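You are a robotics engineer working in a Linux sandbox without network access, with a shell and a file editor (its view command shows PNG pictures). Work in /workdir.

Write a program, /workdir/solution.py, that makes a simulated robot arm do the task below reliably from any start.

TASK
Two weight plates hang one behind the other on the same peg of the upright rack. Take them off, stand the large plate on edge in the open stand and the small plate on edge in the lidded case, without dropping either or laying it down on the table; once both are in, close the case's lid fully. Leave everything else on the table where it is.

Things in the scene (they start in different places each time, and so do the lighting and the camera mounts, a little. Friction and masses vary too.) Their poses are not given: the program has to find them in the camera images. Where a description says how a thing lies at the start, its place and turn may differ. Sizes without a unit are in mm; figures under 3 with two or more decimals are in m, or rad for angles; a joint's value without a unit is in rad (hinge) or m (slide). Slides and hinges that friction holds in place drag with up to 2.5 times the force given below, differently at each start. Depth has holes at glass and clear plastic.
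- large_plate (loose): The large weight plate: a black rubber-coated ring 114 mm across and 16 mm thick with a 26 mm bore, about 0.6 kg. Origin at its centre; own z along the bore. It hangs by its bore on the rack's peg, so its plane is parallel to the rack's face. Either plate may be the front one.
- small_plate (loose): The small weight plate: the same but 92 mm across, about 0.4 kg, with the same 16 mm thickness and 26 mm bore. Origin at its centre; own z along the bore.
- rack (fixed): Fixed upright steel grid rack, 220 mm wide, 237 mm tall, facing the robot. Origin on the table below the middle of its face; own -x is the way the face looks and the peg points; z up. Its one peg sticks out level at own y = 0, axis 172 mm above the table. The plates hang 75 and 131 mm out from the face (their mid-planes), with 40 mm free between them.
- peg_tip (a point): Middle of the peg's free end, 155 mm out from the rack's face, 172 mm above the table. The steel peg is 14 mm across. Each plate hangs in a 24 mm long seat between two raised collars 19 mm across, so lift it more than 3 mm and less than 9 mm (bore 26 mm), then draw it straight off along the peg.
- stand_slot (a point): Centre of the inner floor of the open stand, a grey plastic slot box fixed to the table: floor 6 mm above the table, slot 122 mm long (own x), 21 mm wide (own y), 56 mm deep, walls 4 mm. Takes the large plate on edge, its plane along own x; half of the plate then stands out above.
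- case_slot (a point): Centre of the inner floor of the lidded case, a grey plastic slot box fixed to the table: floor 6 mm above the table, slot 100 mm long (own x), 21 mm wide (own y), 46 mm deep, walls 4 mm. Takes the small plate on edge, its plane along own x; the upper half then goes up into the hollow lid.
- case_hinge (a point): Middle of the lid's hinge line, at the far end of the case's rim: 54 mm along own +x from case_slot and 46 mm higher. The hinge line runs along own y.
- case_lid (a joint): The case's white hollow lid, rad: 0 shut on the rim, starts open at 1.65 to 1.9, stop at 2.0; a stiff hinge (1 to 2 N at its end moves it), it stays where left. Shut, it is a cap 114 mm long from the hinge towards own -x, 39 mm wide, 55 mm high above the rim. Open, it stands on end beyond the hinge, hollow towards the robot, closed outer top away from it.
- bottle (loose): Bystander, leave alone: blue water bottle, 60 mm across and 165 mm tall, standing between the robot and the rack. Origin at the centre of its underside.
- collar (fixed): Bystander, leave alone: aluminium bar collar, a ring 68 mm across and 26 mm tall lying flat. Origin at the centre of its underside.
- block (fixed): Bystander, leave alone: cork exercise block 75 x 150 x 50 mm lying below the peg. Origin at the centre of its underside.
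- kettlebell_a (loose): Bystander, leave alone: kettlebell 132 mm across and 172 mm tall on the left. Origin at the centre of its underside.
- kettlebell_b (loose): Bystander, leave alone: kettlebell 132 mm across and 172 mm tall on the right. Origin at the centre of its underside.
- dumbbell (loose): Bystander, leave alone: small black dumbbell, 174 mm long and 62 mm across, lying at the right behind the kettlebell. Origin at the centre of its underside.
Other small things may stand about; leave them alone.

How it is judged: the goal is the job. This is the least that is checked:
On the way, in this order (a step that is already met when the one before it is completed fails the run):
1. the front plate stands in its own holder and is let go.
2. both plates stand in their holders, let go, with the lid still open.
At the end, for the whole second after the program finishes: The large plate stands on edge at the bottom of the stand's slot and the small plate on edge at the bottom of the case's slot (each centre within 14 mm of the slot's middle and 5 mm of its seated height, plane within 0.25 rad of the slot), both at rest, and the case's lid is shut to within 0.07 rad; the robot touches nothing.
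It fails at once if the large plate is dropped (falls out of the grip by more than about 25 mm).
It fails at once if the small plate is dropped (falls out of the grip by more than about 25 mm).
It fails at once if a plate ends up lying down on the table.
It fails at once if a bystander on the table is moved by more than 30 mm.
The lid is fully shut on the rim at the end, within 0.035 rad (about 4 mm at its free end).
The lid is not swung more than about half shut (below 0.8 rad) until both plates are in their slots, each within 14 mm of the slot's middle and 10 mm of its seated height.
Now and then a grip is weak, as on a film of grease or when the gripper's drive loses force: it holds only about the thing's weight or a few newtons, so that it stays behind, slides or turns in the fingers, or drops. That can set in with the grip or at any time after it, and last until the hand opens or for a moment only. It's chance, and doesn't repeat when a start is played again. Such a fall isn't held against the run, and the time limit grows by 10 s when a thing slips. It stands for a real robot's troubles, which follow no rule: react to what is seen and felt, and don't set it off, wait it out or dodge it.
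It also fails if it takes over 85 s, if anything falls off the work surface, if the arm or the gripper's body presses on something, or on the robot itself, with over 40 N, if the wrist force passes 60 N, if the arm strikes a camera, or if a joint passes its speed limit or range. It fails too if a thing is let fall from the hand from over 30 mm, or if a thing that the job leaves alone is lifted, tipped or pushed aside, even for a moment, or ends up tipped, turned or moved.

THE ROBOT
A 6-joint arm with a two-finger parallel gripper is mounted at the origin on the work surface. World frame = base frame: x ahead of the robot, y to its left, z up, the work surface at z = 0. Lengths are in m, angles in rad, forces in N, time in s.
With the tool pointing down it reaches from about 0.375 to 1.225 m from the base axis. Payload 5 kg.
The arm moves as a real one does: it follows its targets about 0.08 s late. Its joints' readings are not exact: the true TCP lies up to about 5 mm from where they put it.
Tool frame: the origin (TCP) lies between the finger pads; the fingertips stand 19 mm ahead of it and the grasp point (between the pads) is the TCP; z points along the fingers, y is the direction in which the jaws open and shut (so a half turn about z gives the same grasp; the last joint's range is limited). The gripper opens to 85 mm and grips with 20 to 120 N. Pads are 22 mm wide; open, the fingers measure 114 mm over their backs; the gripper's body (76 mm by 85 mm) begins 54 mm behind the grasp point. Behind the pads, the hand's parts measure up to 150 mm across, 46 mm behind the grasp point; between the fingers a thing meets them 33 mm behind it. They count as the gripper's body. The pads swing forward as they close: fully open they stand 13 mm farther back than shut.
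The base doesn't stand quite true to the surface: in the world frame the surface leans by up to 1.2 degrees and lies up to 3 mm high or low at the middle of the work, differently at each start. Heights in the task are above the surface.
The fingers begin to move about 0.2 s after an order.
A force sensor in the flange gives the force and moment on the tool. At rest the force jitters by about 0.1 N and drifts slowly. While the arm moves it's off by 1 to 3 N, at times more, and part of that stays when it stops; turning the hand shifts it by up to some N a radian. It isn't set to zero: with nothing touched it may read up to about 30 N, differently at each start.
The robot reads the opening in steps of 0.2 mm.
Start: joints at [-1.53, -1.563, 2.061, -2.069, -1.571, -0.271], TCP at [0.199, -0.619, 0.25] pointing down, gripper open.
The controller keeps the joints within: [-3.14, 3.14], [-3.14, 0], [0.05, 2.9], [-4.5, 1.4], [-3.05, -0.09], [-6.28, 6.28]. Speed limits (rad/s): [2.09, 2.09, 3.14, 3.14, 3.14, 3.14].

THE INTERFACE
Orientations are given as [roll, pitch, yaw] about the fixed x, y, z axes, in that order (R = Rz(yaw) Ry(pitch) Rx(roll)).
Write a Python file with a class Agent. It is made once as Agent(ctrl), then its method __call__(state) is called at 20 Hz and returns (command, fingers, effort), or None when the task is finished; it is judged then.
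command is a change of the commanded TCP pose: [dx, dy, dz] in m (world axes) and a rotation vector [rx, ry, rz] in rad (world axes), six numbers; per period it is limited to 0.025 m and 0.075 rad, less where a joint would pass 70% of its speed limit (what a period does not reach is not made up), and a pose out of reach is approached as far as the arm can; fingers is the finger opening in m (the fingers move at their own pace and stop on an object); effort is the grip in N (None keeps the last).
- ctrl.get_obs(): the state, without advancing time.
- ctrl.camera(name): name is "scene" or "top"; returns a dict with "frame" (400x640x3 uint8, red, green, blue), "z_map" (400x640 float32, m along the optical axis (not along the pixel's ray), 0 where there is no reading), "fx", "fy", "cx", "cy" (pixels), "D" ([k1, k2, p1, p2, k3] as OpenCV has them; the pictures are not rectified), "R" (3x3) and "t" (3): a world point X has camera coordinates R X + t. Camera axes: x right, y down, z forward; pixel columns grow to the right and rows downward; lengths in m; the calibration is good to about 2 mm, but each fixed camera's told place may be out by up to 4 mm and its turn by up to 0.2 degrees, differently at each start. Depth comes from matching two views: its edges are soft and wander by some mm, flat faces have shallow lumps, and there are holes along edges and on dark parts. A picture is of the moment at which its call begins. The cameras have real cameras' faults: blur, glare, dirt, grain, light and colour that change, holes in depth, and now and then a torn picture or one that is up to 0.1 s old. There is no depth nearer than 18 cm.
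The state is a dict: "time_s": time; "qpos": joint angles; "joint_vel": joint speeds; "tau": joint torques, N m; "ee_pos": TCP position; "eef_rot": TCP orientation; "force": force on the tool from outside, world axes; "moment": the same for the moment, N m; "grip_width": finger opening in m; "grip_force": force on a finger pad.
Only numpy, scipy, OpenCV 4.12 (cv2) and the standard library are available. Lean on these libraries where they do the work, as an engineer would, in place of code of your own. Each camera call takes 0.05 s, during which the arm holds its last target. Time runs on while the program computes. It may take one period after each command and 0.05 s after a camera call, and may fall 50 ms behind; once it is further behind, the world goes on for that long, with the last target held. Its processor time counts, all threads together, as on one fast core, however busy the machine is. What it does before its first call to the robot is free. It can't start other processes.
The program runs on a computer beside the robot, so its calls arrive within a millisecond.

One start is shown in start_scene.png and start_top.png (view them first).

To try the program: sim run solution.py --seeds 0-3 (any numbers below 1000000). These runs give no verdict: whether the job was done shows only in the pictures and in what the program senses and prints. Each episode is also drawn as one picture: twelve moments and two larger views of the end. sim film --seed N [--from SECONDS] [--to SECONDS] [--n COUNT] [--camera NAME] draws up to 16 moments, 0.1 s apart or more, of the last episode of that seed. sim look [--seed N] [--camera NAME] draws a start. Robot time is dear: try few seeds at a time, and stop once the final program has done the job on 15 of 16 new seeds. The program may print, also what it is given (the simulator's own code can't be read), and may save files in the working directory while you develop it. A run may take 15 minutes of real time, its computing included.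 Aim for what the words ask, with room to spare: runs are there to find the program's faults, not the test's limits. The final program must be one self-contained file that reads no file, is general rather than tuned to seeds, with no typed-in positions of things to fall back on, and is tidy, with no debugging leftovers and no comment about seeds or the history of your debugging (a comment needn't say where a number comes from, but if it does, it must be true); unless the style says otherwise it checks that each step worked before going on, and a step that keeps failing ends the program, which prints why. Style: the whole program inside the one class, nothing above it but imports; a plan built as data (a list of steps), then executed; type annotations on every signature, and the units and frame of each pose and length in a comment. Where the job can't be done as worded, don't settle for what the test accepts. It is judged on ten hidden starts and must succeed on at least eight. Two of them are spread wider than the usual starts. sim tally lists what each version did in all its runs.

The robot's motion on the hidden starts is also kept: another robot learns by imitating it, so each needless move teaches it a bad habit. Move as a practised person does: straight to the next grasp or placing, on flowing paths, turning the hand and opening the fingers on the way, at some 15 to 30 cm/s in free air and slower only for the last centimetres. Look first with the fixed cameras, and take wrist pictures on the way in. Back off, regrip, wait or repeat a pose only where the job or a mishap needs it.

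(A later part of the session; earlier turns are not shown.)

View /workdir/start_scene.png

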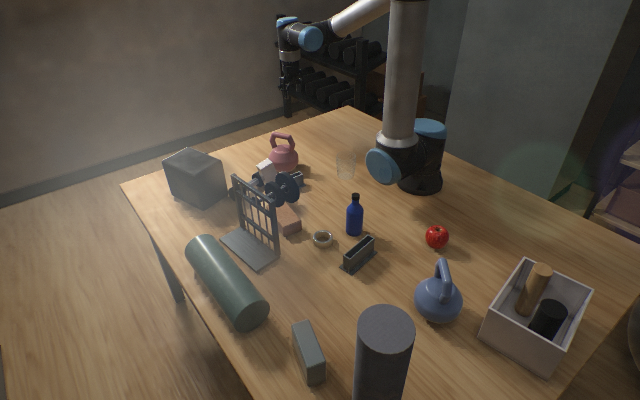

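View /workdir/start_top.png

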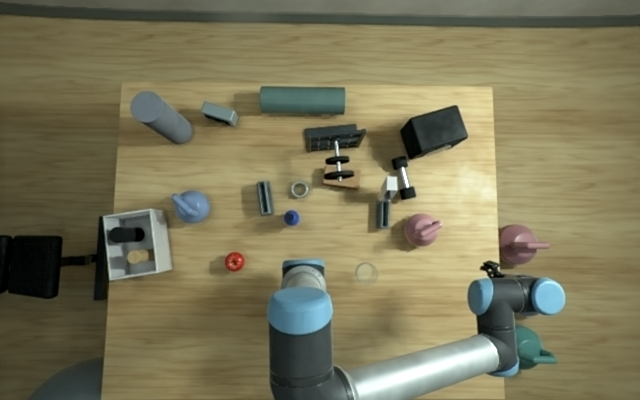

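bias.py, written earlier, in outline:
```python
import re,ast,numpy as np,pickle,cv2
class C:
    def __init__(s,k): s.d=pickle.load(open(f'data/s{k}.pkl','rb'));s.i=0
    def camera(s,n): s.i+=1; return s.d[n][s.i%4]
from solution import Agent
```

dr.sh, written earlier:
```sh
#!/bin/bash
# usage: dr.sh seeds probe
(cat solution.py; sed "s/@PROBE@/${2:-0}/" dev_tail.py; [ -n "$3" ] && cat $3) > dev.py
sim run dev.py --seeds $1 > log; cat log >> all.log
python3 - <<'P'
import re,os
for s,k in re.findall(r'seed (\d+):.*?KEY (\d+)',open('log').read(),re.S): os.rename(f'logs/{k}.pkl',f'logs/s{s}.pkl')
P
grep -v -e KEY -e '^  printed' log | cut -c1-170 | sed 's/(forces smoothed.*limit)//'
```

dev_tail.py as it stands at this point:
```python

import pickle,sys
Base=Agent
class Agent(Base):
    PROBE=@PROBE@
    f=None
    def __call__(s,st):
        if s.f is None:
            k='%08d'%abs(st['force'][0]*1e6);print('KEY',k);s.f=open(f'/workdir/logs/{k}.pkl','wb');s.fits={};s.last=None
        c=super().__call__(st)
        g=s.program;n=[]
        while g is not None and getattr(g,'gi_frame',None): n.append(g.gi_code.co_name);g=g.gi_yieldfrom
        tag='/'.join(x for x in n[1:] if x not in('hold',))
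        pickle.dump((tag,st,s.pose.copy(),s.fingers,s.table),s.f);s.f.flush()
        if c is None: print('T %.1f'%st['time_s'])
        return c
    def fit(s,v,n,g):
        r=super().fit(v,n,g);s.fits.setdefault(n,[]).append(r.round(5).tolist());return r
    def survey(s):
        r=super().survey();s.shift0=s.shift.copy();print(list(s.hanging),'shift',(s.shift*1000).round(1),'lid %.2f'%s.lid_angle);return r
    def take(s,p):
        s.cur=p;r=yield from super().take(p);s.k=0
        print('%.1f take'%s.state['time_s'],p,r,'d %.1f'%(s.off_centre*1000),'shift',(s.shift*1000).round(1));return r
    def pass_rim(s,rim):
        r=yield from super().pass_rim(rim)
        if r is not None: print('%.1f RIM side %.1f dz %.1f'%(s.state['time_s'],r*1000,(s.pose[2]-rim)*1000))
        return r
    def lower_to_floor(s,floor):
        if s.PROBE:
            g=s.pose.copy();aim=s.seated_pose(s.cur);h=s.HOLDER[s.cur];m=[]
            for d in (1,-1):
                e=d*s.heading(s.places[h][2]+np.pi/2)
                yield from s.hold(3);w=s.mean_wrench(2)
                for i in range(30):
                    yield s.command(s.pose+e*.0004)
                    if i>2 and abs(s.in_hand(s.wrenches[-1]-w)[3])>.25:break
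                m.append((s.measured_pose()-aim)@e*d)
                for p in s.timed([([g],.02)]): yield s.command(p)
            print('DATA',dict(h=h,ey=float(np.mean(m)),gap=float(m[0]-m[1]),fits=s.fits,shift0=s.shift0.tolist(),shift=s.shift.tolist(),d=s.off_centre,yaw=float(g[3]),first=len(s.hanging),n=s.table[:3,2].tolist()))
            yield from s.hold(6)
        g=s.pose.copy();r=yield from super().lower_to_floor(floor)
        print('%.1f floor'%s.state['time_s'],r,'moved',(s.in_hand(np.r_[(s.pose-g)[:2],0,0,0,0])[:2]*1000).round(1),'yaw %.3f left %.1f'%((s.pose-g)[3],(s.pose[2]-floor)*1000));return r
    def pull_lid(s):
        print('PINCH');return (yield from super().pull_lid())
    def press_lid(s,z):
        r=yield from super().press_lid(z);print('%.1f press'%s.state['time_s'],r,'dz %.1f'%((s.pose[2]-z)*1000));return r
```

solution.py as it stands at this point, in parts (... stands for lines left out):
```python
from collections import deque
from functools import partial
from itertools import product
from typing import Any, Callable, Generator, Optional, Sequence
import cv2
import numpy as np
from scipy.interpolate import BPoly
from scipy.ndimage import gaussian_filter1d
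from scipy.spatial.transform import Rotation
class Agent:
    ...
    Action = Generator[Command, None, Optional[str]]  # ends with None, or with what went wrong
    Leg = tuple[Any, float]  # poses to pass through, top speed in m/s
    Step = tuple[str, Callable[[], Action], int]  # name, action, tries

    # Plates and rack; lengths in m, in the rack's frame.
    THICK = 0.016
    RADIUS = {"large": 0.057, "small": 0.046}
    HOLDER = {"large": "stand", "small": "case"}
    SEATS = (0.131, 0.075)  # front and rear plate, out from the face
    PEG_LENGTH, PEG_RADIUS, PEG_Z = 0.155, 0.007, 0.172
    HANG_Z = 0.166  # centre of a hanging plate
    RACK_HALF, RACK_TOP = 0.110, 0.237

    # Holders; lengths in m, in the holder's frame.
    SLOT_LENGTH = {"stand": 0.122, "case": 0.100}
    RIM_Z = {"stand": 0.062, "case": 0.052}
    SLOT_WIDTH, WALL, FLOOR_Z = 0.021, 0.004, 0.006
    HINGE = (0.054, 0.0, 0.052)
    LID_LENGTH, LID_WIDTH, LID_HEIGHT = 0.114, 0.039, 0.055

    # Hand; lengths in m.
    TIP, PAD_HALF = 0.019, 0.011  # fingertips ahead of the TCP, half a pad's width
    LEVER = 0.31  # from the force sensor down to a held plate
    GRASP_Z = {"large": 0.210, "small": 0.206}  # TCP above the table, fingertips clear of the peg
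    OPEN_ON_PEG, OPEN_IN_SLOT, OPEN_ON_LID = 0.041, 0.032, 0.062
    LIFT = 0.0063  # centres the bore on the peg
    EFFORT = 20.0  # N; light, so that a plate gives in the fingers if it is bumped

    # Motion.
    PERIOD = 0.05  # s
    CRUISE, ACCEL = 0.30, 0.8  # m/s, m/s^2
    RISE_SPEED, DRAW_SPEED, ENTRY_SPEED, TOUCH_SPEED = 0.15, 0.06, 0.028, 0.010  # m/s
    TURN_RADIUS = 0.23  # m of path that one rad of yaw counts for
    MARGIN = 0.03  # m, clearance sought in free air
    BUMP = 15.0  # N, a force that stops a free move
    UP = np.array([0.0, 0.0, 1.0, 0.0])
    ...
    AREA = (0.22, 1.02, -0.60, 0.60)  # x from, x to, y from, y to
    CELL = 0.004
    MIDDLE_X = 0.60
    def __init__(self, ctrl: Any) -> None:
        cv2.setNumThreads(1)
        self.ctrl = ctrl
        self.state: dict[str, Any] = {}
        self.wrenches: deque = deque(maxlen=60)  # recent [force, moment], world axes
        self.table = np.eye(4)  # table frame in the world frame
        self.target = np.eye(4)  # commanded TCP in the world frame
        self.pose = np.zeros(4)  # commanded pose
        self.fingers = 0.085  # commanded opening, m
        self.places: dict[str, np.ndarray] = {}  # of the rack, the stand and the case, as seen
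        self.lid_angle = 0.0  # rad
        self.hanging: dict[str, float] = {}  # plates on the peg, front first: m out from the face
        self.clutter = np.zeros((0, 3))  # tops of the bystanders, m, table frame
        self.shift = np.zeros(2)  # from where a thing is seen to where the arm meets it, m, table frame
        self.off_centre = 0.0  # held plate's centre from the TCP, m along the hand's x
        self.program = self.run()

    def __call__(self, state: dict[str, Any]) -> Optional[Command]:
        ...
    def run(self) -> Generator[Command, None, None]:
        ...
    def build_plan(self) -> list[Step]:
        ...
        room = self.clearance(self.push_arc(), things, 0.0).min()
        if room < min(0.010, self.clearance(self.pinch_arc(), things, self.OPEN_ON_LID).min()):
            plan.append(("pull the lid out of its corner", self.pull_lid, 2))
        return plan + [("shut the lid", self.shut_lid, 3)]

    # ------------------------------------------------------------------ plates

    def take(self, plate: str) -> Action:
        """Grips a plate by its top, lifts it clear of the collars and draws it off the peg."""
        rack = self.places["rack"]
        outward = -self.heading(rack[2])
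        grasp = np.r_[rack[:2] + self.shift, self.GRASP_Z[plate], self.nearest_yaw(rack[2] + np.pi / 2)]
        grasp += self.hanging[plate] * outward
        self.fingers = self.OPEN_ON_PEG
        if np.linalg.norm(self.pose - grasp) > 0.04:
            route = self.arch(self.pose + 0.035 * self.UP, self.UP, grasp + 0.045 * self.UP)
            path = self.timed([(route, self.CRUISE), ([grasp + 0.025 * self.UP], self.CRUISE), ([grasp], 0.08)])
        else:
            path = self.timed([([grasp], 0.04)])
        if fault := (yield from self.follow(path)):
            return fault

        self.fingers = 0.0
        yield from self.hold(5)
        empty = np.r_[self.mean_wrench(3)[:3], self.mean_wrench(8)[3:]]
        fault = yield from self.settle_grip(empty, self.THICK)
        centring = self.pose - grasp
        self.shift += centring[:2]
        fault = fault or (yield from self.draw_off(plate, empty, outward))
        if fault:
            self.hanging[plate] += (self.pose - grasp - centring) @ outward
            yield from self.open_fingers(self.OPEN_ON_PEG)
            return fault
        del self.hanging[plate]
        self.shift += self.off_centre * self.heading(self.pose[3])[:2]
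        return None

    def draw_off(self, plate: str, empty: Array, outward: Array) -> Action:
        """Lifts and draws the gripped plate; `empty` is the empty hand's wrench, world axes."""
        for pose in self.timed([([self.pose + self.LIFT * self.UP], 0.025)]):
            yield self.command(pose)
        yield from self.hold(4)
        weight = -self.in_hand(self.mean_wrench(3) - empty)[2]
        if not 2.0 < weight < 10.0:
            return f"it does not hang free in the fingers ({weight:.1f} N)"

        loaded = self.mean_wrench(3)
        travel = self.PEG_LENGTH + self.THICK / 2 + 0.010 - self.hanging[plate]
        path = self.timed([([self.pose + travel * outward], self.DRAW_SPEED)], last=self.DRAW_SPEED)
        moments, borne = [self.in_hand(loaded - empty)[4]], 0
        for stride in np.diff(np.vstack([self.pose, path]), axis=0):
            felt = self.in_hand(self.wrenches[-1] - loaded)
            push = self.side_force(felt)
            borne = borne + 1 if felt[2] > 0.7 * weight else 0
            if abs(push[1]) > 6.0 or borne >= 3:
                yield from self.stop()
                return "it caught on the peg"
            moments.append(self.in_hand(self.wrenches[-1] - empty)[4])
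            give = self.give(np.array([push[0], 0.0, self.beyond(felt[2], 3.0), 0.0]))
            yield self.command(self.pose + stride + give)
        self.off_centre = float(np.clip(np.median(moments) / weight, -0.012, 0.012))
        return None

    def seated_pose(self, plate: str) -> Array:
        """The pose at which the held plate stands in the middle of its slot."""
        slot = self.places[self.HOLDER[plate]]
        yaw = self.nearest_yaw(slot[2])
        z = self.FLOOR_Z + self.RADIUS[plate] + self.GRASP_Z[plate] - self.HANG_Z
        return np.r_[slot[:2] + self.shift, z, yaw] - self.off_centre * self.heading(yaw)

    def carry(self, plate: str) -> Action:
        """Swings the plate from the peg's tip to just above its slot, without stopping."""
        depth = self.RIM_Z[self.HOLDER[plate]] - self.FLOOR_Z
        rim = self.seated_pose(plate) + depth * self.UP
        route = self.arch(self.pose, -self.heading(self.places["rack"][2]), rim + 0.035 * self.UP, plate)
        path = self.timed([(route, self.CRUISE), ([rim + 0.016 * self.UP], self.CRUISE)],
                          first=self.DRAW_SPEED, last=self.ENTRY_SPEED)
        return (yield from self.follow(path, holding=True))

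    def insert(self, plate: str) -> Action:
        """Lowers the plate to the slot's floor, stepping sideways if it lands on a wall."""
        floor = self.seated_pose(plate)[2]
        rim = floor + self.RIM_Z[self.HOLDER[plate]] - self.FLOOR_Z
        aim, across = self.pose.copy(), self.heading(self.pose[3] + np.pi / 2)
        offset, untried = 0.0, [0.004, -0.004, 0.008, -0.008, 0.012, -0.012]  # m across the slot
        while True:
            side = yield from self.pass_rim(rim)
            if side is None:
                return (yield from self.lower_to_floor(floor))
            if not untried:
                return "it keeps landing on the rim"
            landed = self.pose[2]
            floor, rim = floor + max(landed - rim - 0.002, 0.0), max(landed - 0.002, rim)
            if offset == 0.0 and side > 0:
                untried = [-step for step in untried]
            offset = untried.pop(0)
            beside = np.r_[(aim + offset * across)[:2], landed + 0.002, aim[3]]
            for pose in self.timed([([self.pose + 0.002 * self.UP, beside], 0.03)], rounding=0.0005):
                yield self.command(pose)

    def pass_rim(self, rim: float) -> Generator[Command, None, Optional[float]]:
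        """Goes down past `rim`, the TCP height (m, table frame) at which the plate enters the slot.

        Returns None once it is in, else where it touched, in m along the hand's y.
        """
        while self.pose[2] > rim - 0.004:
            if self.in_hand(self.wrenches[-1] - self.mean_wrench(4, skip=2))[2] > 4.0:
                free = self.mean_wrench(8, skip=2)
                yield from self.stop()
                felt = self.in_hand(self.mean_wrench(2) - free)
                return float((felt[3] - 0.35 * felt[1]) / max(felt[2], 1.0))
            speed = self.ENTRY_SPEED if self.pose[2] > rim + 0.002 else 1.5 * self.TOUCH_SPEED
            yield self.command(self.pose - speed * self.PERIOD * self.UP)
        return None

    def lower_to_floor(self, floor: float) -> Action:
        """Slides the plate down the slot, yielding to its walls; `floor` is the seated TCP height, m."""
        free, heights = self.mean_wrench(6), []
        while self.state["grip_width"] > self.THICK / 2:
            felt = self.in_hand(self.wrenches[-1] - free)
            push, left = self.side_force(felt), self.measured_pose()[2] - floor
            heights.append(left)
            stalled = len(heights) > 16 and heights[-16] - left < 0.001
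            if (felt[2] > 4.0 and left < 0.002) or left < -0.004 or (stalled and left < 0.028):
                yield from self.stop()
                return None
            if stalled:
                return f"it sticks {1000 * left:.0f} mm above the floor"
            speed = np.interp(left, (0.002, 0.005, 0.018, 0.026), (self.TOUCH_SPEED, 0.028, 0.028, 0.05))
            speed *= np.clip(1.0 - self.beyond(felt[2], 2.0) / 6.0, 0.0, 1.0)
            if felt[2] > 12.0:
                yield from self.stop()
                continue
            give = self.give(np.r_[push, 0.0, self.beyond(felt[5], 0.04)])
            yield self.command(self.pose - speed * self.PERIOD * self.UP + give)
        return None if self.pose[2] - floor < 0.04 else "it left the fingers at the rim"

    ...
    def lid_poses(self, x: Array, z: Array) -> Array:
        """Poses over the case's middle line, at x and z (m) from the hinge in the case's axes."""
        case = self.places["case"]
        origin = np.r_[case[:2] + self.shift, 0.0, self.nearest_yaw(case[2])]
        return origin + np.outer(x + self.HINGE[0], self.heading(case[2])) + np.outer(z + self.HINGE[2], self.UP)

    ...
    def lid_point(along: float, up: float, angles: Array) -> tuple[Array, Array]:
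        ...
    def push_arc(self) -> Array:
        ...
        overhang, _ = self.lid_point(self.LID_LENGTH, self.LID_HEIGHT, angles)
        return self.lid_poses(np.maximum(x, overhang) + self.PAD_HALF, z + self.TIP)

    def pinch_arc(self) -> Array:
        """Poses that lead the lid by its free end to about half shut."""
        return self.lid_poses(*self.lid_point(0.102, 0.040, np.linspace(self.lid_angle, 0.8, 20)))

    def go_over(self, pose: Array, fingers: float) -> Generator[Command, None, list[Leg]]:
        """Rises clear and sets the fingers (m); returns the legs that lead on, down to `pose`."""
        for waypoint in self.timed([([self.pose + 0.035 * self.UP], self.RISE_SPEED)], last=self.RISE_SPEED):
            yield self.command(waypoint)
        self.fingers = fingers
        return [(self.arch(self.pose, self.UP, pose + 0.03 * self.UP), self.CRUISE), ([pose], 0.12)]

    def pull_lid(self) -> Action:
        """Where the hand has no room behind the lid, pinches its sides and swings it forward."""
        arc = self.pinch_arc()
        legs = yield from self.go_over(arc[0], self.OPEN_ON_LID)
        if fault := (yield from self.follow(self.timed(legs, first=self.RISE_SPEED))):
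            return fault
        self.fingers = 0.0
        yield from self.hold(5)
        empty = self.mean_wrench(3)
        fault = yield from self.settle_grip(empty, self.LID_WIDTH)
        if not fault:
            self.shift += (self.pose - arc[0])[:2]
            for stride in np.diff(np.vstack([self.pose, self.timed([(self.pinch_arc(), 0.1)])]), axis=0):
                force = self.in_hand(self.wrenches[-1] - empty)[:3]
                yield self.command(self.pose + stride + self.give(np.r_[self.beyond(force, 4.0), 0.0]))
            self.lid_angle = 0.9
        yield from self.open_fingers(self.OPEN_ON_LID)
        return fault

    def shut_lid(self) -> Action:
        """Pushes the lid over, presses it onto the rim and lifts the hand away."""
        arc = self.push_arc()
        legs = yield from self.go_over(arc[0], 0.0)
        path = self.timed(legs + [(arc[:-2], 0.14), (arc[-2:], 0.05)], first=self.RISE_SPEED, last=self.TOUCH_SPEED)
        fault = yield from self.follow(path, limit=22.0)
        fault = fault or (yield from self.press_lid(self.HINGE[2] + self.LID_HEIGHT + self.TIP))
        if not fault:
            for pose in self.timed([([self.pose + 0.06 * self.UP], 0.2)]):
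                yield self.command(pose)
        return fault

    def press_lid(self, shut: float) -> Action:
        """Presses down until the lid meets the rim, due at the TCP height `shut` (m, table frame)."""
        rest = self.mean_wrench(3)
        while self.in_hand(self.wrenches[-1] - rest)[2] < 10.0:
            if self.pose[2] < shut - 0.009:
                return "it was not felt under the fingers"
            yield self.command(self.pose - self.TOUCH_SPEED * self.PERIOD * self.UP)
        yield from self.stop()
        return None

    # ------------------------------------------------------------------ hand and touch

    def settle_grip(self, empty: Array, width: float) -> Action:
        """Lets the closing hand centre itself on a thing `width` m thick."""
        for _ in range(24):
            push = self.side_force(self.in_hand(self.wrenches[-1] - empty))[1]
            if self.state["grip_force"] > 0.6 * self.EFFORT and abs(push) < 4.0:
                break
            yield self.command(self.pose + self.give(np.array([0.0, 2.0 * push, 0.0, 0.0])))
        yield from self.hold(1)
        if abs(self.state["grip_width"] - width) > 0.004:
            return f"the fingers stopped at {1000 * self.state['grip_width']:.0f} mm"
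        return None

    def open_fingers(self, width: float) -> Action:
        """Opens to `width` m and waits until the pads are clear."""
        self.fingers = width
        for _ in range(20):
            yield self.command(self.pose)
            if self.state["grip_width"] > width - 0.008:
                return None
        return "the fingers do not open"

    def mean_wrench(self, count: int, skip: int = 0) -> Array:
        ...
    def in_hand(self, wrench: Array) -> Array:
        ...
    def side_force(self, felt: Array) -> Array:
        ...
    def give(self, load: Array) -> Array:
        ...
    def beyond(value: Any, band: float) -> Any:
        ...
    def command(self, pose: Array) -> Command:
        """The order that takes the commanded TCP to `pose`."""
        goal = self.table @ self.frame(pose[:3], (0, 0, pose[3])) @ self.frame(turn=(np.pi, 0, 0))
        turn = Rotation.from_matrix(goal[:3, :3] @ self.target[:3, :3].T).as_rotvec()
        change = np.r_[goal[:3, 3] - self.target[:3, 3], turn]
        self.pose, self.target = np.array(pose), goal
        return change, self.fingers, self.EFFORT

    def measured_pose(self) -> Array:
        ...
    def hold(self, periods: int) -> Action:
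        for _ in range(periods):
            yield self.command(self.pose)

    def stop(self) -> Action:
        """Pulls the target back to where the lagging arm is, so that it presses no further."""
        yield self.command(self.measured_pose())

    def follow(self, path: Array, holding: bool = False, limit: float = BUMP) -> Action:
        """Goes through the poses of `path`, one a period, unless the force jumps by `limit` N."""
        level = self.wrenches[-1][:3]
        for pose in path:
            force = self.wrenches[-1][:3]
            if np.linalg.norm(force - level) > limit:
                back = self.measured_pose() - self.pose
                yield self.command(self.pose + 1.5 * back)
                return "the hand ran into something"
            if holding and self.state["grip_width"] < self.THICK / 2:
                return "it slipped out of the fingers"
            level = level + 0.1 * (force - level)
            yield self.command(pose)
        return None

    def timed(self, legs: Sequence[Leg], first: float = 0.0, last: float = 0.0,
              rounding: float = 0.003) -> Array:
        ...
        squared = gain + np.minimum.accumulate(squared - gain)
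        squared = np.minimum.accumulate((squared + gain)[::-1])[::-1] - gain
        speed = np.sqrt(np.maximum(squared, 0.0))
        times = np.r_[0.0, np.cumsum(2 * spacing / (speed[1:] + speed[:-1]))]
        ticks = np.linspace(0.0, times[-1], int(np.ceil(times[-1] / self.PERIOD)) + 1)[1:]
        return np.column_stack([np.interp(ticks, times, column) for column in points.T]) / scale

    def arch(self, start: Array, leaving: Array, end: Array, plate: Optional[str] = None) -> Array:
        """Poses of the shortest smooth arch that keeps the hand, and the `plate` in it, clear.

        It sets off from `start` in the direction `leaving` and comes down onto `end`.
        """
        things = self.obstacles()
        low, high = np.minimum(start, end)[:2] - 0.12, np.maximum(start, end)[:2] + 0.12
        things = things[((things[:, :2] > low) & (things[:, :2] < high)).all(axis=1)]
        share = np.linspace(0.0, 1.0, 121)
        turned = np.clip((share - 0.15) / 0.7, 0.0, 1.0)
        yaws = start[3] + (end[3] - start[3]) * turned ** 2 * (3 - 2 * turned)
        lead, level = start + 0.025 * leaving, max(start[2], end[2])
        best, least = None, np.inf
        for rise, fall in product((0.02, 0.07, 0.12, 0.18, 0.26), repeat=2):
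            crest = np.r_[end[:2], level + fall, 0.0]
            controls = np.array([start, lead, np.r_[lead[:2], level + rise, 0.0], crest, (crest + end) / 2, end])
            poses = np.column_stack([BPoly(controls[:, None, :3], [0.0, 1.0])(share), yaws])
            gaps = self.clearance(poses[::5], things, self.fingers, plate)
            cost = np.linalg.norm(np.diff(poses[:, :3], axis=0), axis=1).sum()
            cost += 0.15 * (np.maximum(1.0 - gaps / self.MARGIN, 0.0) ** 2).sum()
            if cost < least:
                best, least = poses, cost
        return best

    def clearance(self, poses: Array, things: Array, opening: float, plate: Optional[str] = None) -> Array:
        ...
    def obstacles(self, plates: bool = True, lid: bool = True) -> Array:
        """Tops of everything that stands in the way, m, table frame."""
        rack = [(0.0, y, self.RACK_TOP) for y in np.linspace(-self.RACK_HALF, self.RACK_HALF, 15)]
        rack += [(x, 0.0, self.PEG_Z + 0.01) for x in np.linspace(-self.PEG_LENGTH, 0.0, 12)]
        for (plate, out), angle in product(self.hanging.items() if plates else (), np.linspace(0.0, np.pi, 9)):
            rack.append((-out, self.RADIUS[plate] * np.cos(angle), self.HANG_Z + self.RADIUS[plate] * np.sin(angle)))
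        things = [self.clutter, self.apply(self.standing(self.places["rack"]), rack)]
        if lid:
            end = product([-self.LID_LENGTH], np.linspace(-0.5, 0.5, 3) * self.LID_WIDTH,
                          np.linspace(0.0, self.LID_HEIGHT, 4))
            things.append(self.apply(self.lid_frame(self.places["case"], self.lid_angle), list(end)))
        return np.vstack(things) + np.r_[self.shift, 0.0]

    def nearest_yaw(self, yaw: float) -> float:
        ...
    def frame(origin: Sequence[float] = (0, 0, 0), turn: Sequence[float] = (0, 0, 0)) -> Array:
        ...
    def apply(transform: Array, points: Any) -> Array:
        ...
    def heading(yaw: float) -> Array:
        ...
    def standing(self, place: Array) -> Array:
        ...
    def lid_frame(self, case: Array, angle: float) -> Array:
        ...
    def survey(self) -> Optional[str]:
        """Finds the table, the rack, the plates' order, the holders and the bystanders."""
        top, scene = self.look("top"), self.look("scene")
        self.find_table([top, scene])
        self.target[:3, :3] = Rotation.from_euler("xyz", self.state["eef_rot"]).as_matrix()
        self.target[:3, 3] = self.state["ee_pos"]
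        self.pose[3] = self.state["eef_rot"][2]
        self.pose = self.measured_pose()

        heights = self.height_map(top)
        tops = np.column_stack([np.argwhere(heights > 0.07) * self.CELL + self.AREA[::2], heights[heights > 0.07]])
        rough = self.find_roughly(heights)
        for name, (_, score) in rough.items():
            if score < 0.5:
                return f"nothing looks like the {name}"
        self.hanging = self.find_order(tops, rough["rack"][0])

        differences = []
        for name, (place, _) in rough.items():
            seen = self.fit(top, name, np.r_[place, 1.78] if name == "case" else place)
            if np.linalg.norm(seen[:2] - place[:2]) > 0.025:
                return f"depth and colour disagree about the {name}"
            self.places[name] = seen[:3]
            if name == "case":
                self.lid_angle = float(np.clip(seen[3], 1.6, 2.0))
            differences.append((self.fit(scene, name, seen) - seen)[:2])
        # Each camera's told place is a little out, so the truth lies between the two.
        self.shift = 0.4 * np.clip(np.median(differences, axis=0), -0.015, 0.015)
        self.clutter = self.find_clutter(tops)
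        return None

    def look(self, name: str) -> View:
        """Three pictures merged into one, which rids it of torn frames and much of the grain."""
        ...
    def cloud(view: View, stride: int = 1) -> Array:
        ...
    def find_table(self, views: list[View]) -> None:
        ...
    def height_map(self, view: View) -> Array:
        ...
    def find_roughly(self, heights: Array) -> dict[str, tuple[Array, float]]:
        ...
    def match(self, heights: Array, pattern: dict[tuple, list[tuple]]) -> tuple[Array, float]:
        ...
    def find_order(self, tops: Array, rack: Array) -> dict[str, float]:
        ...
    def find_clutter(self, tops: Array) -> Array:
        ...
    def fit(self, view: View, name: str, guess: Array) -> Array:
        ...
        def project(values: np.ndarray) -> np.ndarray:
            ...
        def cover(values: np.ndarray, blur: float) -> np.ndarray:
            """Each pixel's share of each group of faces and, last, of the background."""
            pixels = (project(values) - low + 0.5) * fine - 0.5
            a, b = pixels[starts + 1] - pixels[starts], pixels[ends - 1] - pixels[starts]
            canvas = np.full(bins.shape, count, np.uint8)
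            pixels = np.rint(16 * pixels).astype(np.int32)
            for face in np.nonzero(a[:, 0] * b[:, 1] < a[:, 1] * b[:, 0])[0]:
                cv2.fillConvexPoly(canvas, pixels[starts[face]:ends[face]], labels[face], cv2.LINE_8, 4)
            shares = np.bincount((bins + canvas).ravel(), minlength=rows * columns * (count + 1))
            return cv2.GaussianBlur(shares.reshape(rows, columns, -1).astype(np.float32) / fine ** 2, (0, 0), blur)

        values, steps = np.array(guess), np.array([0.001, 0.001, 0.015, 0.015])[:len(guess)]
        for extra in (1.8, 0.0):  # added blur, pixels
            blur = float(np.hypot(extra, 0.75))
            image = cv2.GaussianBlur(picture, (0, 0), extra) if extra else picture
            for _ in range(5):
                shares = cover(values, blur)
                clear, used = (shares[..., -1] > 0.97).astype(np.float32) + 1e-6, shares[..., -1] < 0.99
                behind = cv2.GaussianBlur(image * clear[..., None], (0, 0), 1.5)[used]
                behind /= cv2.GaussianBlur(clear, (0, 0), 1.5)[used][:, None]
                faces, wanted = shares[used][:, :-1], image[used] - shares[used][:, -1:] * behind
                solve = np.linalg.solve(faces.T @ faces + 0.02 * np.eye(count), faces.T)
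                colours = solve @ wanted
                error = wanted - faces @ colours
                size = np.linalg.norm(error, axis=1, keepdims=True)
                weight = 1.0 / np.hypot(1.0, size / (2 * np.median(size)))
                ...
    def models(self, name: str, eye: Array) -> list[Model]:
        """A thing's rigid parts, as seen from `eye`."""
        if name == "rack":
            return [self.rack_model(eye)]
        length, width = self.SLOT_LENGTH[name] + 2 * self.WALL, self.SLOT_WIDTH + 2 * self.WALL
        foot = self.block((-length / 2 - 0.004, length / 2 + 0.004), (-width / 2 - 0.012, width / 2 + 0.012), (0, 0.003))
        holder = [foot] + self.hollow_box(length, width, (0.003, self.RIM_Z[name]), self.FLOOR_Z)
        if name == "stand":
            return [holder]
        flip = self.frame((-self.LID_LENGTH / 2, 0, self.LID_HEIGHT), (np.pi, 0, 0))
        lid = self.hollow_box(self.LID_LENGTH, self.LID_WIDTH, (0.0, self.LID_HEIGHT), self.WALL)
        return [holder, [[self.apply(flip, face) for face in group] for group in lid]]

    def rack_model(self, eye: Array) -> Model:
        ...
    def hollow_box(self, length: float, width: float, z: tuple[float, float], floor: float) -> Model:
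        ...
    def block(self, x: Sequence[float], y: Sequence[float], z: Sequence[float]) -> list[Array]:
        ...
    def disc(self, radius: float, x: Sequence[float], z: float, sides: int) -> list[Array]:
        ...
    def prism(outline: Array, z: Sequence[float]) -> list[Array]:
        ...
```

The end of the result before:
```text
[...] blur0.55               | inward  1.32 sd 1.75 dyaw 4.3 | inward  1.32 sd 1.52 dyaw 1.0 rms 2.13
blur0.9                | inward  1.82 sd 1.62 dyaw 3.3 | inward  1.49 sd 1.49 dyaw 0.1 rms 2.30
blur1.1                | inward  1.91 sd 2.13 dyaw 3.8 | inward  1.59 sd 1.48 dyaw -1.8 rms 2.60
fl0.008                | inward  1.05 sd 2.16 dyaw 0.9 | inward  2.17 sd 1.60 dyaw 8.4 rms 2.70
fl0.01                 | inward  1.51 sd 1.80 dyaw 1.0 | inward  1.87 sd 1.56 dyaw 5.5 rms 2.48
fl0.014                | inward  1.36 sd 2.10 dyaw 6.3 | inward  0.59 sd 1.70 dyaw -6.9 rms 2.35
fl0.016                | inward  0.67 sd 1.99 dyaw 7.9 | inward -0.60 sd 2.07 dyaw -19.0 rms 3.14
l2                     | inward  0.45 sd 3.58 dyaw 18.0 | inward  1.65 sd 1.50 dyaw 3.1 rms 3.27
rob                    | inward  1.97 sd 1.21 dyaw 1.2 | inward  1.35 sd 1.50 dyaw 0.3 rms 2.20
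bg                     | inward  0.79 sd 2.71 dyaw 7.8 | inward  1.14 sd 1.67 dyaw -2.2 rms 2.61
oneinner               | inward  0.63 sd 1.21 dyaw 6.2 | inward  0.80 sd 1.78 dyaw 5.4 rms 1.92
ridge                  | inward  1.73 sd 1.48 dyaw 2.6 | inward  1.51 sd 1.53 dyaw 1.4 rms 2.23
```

```bash
cd /workdir; cat > b2.py <<'E'
from bias import *
O=('[[face[::-1]] for face in inner]','[[face[::-1] for face in inner]]');Rb=('(2 * np.median','(1 * np.median');R2=('(2 * np.median','(.6 * np.median')
ev('o',O);ev('o+rob',O,Rb);ev('o+rob2',O,R2)
for b in(.6,.9):ev(f'o rob blur{b}',O,Rb,('extra, 0.75',f'extra, {b}'))
for f in(.011,.013):ev(f'o rob fl{f}',O,Rb,('2 - 0.012, width / 2 + 0.012',f'2 - {f}, width / 2 + {f}'))
ev('o rob fz6',O,Rb,('(0, 0.003))','(0, 0.006))'),('(0.003, self.RIM','(0.006, self.RIM'))
ev('o rob bg1',O,Rb,('(0, 0), 1.5','(0, 0), 1.0'))
ev('o rob its',O,Rb,('in range(5):','in range(12):'),('else 0.1)','else 0.03)'))
E
OPENBLAS_NUM_THREADS=1 python3 b2.py
```

```text
o                      | inward  0.63 sd 1.21 dyaw 6.2 | inward  0.80 sd 1.78 dyaw 5.4 rms 1.92
o+rob                  | inward  0.71 sd 1.20 dyaw 6.6 | inward  0.71 sd 1.77 dyaw 3.6 rms 1.86
o+rob2                 | inward  0.85 sd 1.24 dyaw 6.4 | inward  0.71 sd 1.73 dyaw 2.4 rms 1.84
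o rob blur0.6          | inward  0.75 sd 1.21 dyaw 5.7 | inward  0.69 sd 1.77 dyaw 3.3 rms 1.84
o rob blur0.9          | inward  0.74 sd 1.20 dyaw 7.2 | inward  0.72 sd 1.82 dyaw 3.5 rms 1.89
o rob fl0.011          | inward  0.57 sd 1.33 dyaw 5.6 | inward  0.80 sd 1.75 dyaw 4.6 rms 1.96
o rob fl0.013          | inward  0.80 sd 1.13 dyaw 7.3 | inward  0.61 sd 1.82 dyaw 2.1 rms 1.78
o rob fz6              | inward  0.63 sd 1.16 dyaw 6.2 | inward  0.59 sd 1.75 dyaw 3.2 rms 1.78
o rob bg1              | inward  0.56 sd 1.21 dyaw 6.1 | inward  0.62 sd 1.75 dyaw 3.8 rms 1.82
o rob its              | inward  0.68 sd 1.17 dyaw 6.0 | inward  0.76 sd 1.79 dyaw 5.5 rms 1.91
```

```bash
cd /workdir; python3 - <<'E'
s=open('solution.py').read()
def rep(a,b):
    global s
    assert s.count(a)==1,(s.count(a),a); s=s.replace(a,b)
def span(a,b,t):
    global s
    i=s.index(a);j=s.index(b);s=s[:i]+t+s[j:]
rep('[[face[::-1]] for face in inner]','[[face[::-1] for face in inner]]')
rep('(2 * np.median(size))','np.median(size)')
rep('''        foot = self.block((-length / 2 - 0.004, length / 2 + 0.004), (-width / 2 - 0.012, width / 2 + 0.012), (0, 0.003))
        holder = [foot] + self.hollow_box(length, width, (0.003, self.RIM_Z[name]), self.FLOOR_Z)
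''','''        x, y = length / 2 + 0.004, width / 2 + 0.012
        foot = self.block((-x, x), (-y, y), (0.0, self.FLOOR_Z))
        holder = [foot] + self.hollow_box(length, width, (self.FLOOR_Z, self.RIM_Z[name]), self.FLOOR_Z)
''')
rep('''    HOLDER = {''','''    WEIGHT = {"large": 5.9, "small": 3.9}  # N, nominal
    HOLDER = {''')
rep('''    EFFORT = 20.0  # N; light, so that a plate gives in the fingers if it is bumped
''','''    EFFORT, FULL_EFFORT = 20.0, 120.0  # N; the light grip keeps touches soft
''')
rep('''        self.shift = np.zeros(2)  # from where a thing is seen to where the arm meets it, m, table frame
''','''        self.peg_error = np.zeros(2)  # from where the peg is seen to where the hand feels it, m, table frame
        self.empty = np.zeros(6)  # the wrench just before the last grip, world axes
''')
rep('''        self.places: dict''','''        self.effort = self.EFFORT  # N
        self.places: dict''')
rep("change, self.fingers, self.EFFORT","change, self.fingers, self.effort")
span("    def take(","    def lower_to_floor",'''    def take(self, plate: str) -> Action:
        """Grips a plate by its top, lifts it clear of the collars and draws it off the peg."""
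        rack = self.places["rack"]
        outward = -self.heading(rack[2])
        grasp = np.r_[rack[:2] + self.peg_error, self.GRASP_Z[plate], self.nearest_yaw(rack[2] + np.pi / 2)]
        grasp += self.hanging[plate] * outward
        if np.linalg.norm(self.pose - grasp) < 0.04:
            path = self.timed([([grasp], 0.04)])
        else:
            legs = yield from self.go_over(grasp + 0.025 * self.UP, self.OPEN_ON_PEG)
            path = self.timed(legs + [([grasp], 0.08)], first=self.rising)
        if fault := (yield from self.follow(path)):
            return fault

        fault = yield from self.grip(self.THICK)
        if self.hanging[plate] in self.SEATS:  # still where it hung, so the centring shows how far the view is out
            self.peg_error += (self.pose - grasp)[:2]
        fault = fault or (yield from self.draw_off(plate, outward))
        if fault:
            self.hanging[plate] = (self.pose[:2] - rack[:2] - self.peg_error) @ outward[:2] + 0.001
            yield from self.open_fingers(self.OPEN_ON_PEG)
            return fault
        del self.hanging[plate]
        self.peg_error += self.off_centre * self.heading(self.pose[3])[:2]
        return None

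    def draw_off(self, plate: str, outward: Array) -> Action:
        """Lifts and weighs the gripped plate and draws it off; its moment shows how it sits in the hand."""
        yield from self.glide([([self.pose + self.LIFT * self.UP], 0.025)])
        yield from self.hold(4)
        loaded = self.mean_wrench(3)
        weight = -self.in_hand(loaded - self.empty)[2]
        if not 0.55 < weight / self.WEIGHT[plate] < 2.0:
            return f"it does not hang free in the fingers ({weight:.1f} N)"

        travel = self.PEG_LENGTH + self.THICK / 2 + 0.010 - self.hanging[plate]
        path = self.timed([([self.pose + travel * outward], self.DRAW_SPEED)], last=self.DRAW_SPEED)
        moments, borne = [], 0
        for stride in np.diff(np.vstack([self.pose, path]), axis=0):
            felt = self.in_hand(self.wrenches[-1] - loaded)
            push = self.side_force(felt)
            borne = borne + 1 if felt[2] > 0.7 * weight else 0
            if abs(push[1]) > 4.0 or borne >= 3 or self.grip_is_slack():
                yield from self.stop()
                return "it slipped or caught on the peg"
            moments.append(self.in_hand(self.wrenches[-1] - self.empty)[4])
            give = self.give(np.array([push[0], 0.0, self.beyond(felt[2], 3.0), 0.0]))
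            yield self.command(self.pose + stride + give)
        self.off_centre = float(np.clip(np.median(moments) / weight, -0.012, 0.012))
        return None

    def felt_place(self, name: str) -> Array:
        """A thing's place as the arm meets it; the holders share part of the error felt at the peg."""
        return self.places[name] + np.r_[self.peg_error, 0.0] * (1.0 if name == "rack" else 0.6)

    def seated_pose(self, plate: str) -> Array:
        """The pose at which the held plate stands in the middle of its slot."""
        slot = self.felt_place(self.HOLDER[plate])
        yaw = self.nearest_yaw(slot[2])
        z = self.FLOOR_Z + self.RADIUS[plate] + self.GRASP_Z[plate] - self.HANG_Z
        return np.r_[slot[:2], z, yaw] - self.off_centre * self.heading(yaw)

    def carry(self, plate: str) -> Action:
        """Swings the plate from the peg's tip to just above its slot, without stopping."""
        rim = self.seated_pose(plate) + (self.RIM_Z[self.HOLDER[plate]] - self.FLOOR_Z) * self.UP
        route = self.arch(-self.heading(self.places["rack"][2]), rim + 0.035 * self.UP, plate)
        path = self.timed([(route, self.CRUISE), ([rim + 0.016 * self.UP], self.CRUISE)],
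                          first=self.DRAW_SPEED, last=self.ENTRY_SPEED)
        fault = yield from self.follow(path, holding=True)
        over_slot = np.linalg.norm((self.pose - rim)[:2]) < 0.01
        return None if over_slot and self.hand_is_empty() else fault

    def insert(self, plate: str) -> Action:
        """Lowers the plate to the slot's floor, stepping sideways if it lands on a wall."""
        holder, aim = self.HOLDER[plate], self.seated_pose(plate)
        depth = self.RIM_Z[holder] - self.FLOOR_Z
        rim, across = aim[2] + depth, self.heading(aim[3] + np.pi / 2)
        side = yield from self.pass_rim(rim)
        for offset in np.copysign(0.004, -(side or 0.0)) * np.array([1, -1, 2, -2, 3, -3]):  # m across the slot
            if side is None:
                break
            rim = max(rim, self.pose[2] - 0.001)  # higher if the plate has slid in the fingers
            beside = np.r_[(aim + offset * across)[:2], self.pose[2] + 0.002, aim[3]]
            yield from self.glide([([self.pose + 0.002 * self.UP, beside], 0.03)], rounding=0.0005)
            side = yield from self.pass_rim(rim)
        if side is not None:
            return "it keeps landing on the rim"
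        self.places[holder][:2] += (self.pose - aim)[:2]
        if fault := (yield from self.lower_to_floor(rim - depth)):
            return fault
        return (yield from self.feel_in_slot(plate)) if self.hand_is_empty() else None

    def feel_in_slot(self, plate: str) -> Action:
        """After the plate has slipped out over its slot, feels whether it stands there."""
        yield from self.open_fingers(self.OPEN_ON_PEG)
        fault = yield from self.follow(self.timed([([self.seated_pose(plate)], self.ENTRY_SPEED)]), limit=6.0)
        fault = fault or (yield from self.grip(self.THICK))
        return fault and f"it slipped out of the fingers and is not in the slot ({fault})"

    def pass_rim(self, rim: float) -> Generator[Command, None, Optional[float]]:
        """Goes down past `rim`, the TCP height (m, table frame) at which the plate enters the slot.

        Returns None if nothing is in the way, else where it touched, in m along the hand's y.
        """
        while self.pose[2] > rim - 0.004 and not self.hand_is_empty():
            if self.in_hand(self.wrenches[-1] - self.mean_wrench(4, skip=2))[2] > 4.0:
                free = self.mean_wrench(8, skip=2)
                yield from self.stop()
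                felt = self.in_hand(self.mean_wrench(2) - free)
                return float((felt[3] - self.RIM_LEVER * felt[1]) / max(felt[2], 1.0))
            speed = self.ENTRY_SPEED if self.pose[2] > rim + 0.002 else 1.5 * self.TOUCH_SPEED
            yield self.command(self.pose - speed * self.PERIOD * self.UP)
        return None

''')
rep("    LEVER = 0.31  # from the force sensor down to a held plate","    LEVER, RIM_LEVER = 0.31, 0.35  # from the force sensor down to a held plate's middle and lower edge")
rep('while self.state["grip_width"] > self.THICK / 2:','while not self.hand_is_empty():')
rep('''        return None if self.pose[2] - floor < 0.04 else "it left the fingers at the rim"
''','''        return None
''')
rep('''        case = self.places["case"]
        origin = np.r_[case[:2] + self.shift,''','''        case = self.felt_place("case")
        origin = np.r_[case[:2],''')
span("    def go_over","    def press_lid",'''    def pull_lid(self) -> Action:
        """Where the hand has no room behind the lid, pinches its sides and swings it forward."""
        start = self.pinch_arc()[0]
        legs = yield from self.go_over(start + 0.02 * self.UP, self.OPEN_ON_LID)
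        if fault := (yield from self.follow(self.timed(legs + [([start], 0.1)], first=self.rising))):
            return fault
        fault = yield from self.grip(self.LID_WIDTH)
        if not fault:
            self.places["case"][:2] += (self.pose - start)[:2]
            for stride in np.diff(np.vstack([self.pose, self.timed([(self.pinch_arc(), 0.1)])]), axis=0):
                force = self.in_hand(self.wrenches[-1] - self.empty)[:3]
                yield self.command(self.pose + stride + self.give(np.r_[self.beyond(force, 4.0), 0.0]))
            self.lid_angle = 0.9
        yield from self.open_fingers(self.OPEN_ON_LID)
        return fault

    def shut_lid(self) -> Action:
        """Pushes the lid over, presses it onto the rim and lifts the hand away."""
        arc = self.push_arc()
        legs = yield from self.go_over(arc[0] + 0.01 * self.UP, 0.0)
        path = self.timed(legs + [(arc[:-2], 0.14), (arc[-2:], 0.05)], first=self.rising, last=self.TOUCH_SPEED)
        fault = yield from self.follow(path, limit=22.0)
        fault = fault or (yield from self.press_lid(self.HINGE[2] + self.LID_HEIGHT + self.TIP))
        if not fault:
            yield from self.glide([([self.pose + 0.06 * self.UP], 0.2)])
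        return fault

''')
span("    def settle_grip","    def open_fingers",'''    def grip(self, width: float) -> Action:
        """Closes gently on a thing `width` m thick; the first pad to touch shows the way to its middle."""
        touched, to_go = False, 0.0  # m along the hand's y
        for tick in range(40):
            self.fingers = self.fingers - 0.003 if self.fingers > width else 0.0
            if not touched:
                self.empty = np.r_[self.mean_wrench(3, skip=1)[:3], self.mean_wrench(8, skip=1)[3:]]
            felt = self.in_hand(self.wrenches[-1] - self.empty)
            if not touched and tick > 3 and (abs(felt[3]) > 0.08 or self.state["grip_force"] > 1.0):
                touched, to_go = True, np.sign(felt[3]) * max(self.state["grip_width"] - width, 0.0) / 2
            push = self.side_force(felt)[1]
            if touched and not to_go and not self.grip_is_slack() and abs(push) < 4.0:
                break
            stride = np.clip(to_go, -0.0025, 0.0025)
            to_go -= stride
            give = self.give(np.array([0.0, 2.0 * push, 0.0, 0.0]))
            yield self.command(self.pose + stride * self.heading(self.pose[3] + np.pi / 2) + give)
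        if abs(self.state["grip_width"] - width) > 0.004:
            return f"the fingers stopped at {1000 * self.state['grip_width']:.0f} mm"
        return "the grip is slack" if self.grip_is_slack() else None

    def grip_is_slack(self) -> bool:
        return self.state["grip_force"] < 0.6 * self.EFFORT

    def hand_is_empty(self) -> bool:
        return self.state["grip_width"] < self.THICK / 2

''')
rep('''        self.fingers = width
''','''        self.fingers, self.effort = width, self.EFFORT
''')
rep('''            if holding and self.state["grip_width"] < self.THICK / 2:
                return "it slipped out of the fingers"
''','''            if holding and self.hand_is_empty():
                return "it slipped out of the fingers"
            if holding and self.grip_is_slack():
                self.effort = self.FULL_EFFORT
''')
rep('''    def follow(self''','''    def glide(self, legs: Sequence[Leg], last: float = 0.0, rounding: float = 0.003) -> Action:
        """A short move away from a contact, which a force guard would take for a bump."""
        for pose in self.timed(legs, last=last, rounding=rounding):
            yield self.command(pose)

    def go_over(self, pose: Array, fingers: float) -> Generator[Command, None, list[Leg]]:
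        """Rises clear and sets the fingers (m); returns the legs that lead on and down to `pose`."""
        yield from self.glide([([self.pose + 0.03 * self.UP], self.RISE_SPEED)], last=self.RISE_SPEED)
        self.fingers = fingers
        return [(self.arch(self.UP, pose + 0.02 * self.UP), self.CRUISE), ([pose], self.CRUISE)]

    def follow(self''')
s=s.replace("self.rising","self.RISE_SPEED")
rep("def arch(self, start: Array, leaving","def arch(self, leaving")
rep('''It sets off from `start` in the direction `leaving` and comes down onto `end`.
        """
        things = self.obstacles()''','''It sets off from the present pose in the direction `leaving` and comes down onto `end`.
        """
        start, things = self.pose, self.obstacles()''')
rep('self.apply(self.standing(self.places["rack"]), rack)]','self.apply(self.standing(self.felt_place("rack")), rack)]')
rep('self.lid_frame(self.places["case"], self.lid_angle)','self.lid_frame(self.felt_place("case"), self.lid_angle)')
rep("np.vstack(things) + np.r_[self.shift, 0.0]","np.vstack(things)")
rep('''        # Each camera's told place is a little out, so the truth lies between the two.
        self.shift = 0.4 * np.clip(np.median(differences, axis=0), -0.015, 0.015)
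        self.clutter = self.find_clutter(tops)
''','''        self.clutter = self.find_clutter(tops)
        # Each camera's told place is a little out, so the truth lies between the two.
        for place in self.places.values():
            place[:2] += 0.3 * np.clip(np.median(differences, axis=0), -0.015, 0.015)
''')
open('solution.py','w').write(s)
s=open('dev_tail.py').read()
rep("r=super().survey();s.shift0=s.shift.copy();","r=super().survey();s.shift=s.shift0=s.places['rack'][:2]-s.fits['rack'][0][:2];")
rep("'shift',(s.shift*1000).round(1));return r","'peg',(s.peg_error*1000).round(1));return r")
rep("    def pass_rim","""    def grip(s,w):
        p=s.pose.copy();r=yield from super().grip(w);print('  centring %.1f'%((s.pose-p)@s.heading(s.places['rack'][2])*1000),r);return r
    def pass_rim""")
open('dev_tail.py','w').write(s)
E
./dr.sh 9,13,14,15,19,6
```

```text
seed 9: ran (30.76 s, 0.71 s of it while the program computed)
  peaks : {'wrist_N': 36.77, 'joint_speed': 0.31}
    ['small', 'large'] shift [-1.2  1.8] lid 1.81
      centring -7.0 None
    6.6 take small None d 1.1 peg [-7.1 -0.8]
    11.7 floor None moved [-1.4  0.2] yaw -0.000 left -0.6
      centring 0.0 None
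    17.7 take large None d 0.0 peg [-7.1 -0.8]
    22.6 floor None moved [ 0.2 -0.3] yaw 0.000 left -0.7
    28.9 press None dz -3.5
    Both plates are in their holders and the lid is shut.
    T 29.5
seed 13: ran (28.32 s, 0.72 s of it while the program computed)
  peaks : {'wrist_N': 21.97, 'joint_speed': 0.43}
    ['large', 'small'] shift [-2.6 -0.4] lid 1.80
      centring -6.8 None
    6.5 take large None d 3.1 peg [-7.4 -1.1]
    11.2 floor None moved [0.3 0.2] yaw 0.000 left -0.6
      centring 0.0 None
    17.3 take small None d 1.4 peg [-7.8 -2.4]
    21.7 floor None moved [ 0.1 -0.2] yaw 0.000 left 0.4
    26.4 press None dz -0.3
    Both plates are in their holders and the lid is shut.
    T 27.0
seed 14: ran (29.44 s, 0.64 s of it while the program computed)
  peaks : {'wrist_N': 34.7, 'joint_speed': 0.43}
    ['small', 'large'] shift [1.  0.5] lid 1.71
      centring -0.9 None
    6.4 take small None d 3.3 peg [-1.5 -3. ]
    10.7 floor None moved [-0.1 -0. ] yaw 0.000 left -0.4
      centring -0.6 None
    16.7 take large None d -0.6 peg [-2.  -2.3]
    21.4 floor None moved [ 0.3 -0.4] yaw 0.000 left -0.3
    27.5 press None dz -0.6
    Both plates are in their holders and the lid is shut.
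    T 28.1
seed 15: ran (31.77 s, 0.68 s of it while the program computed)
  peaks : {'wrist_N': 32.09, 'joint_speed': 0.41}
    ['large', 'small'] shift [1.4 1. ] lid 1.67
      centring -2.1 None
    6.2 take large it does not hang free in the fingers (1.8 N) d 0.0 peg [-2.   0.6]
    Could not take the large plate off the peg: it does not hang free in the fingers (1.8 N).
      centring -0.5 None
    8.1 take large it does not hang free in the fingers (1.5 N) d 0.0 peg [-2.   0.6]
    Could not take the large plate off the peg: it does not hang free in the fingers (1.5 N).
      centring -0.8 None
    10.4 take large None d 2.6 peg [-2.8 -1.8]
    14.8 floor None moved [ 0.4 -0. ] yaw 0.000 left -1.2
      centring -0.7 None
    20.8 take small None d 1.7 peg [-3.9 -3.3]
    25.2 floor None moved [ 0.1 -0.1] yaw 0.000 left -0.5
    29.9 press None dz -1.9
    Both plates are in their holders and the lid is shut.
    T 30.5
seed 19: ran (28.87 s, 0.67 s of it while the program computed)
  peaks : {'wrist_N': 28.53, 'joint_speed': 0.45}
    ['large', 'small'] shift [-2.7 -0.3] lid 1.86
      centring -3.7 None
    6.7 take large None d -0.2 peg [-3.6  0.8]
    11.6 floor None moved [ 0.1 -0.4] yaw 0.000 left -0.2
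      centring 0.0 None
    17.9 take small None d 1.1 peg [-3.8 -0.3]
    22.2 floor None moved [0.2 0. ] yaw 0.000 left -0.7
    27.0 press None dz -0.1
    Both plates are in their holders and the lid is shut.
    T 27.6
seed 6: ran (29.51 s, 0.66 s of it while the program computed)
  peaks : {'wrist_N': 25.01, 'joint_speed': 0.45}
    ['small', 'large'] shift [1.4 0.4] lid 1.75
      centring -0.7 None
    6.4 take small None d -3.2 peg [-1.5  2.9]
    10.9 floor None moved [-0.1  0.3] yaw 0.000 left -0.2
      centring 0.0 None
    17.1 take large None d -2.7 peg [-2.1  5.5]
    21.9 floor None moved [-0.3  0. ] yaw 0.000 left -0.5
    27.6 press None dz -0.9
    Both plates are in their holders and the lid is shut.
    T 28.2
seed 6 drawn, picture: /workdir/pics/film_41_6.png
seed 9 drawn, picture: /workdir/pics/film_41_9.png
seed 13 drawn, picture: /workdir/pics/film_41_13.png
seed 14 drawn, picture: /workdir/pics/film_41_14.png
seed 15 drawn, picture: /workdir/pics/film_41_15.png
seed 19 drawn, picture: /workdir/pics/film_41_19.png
6 run
```

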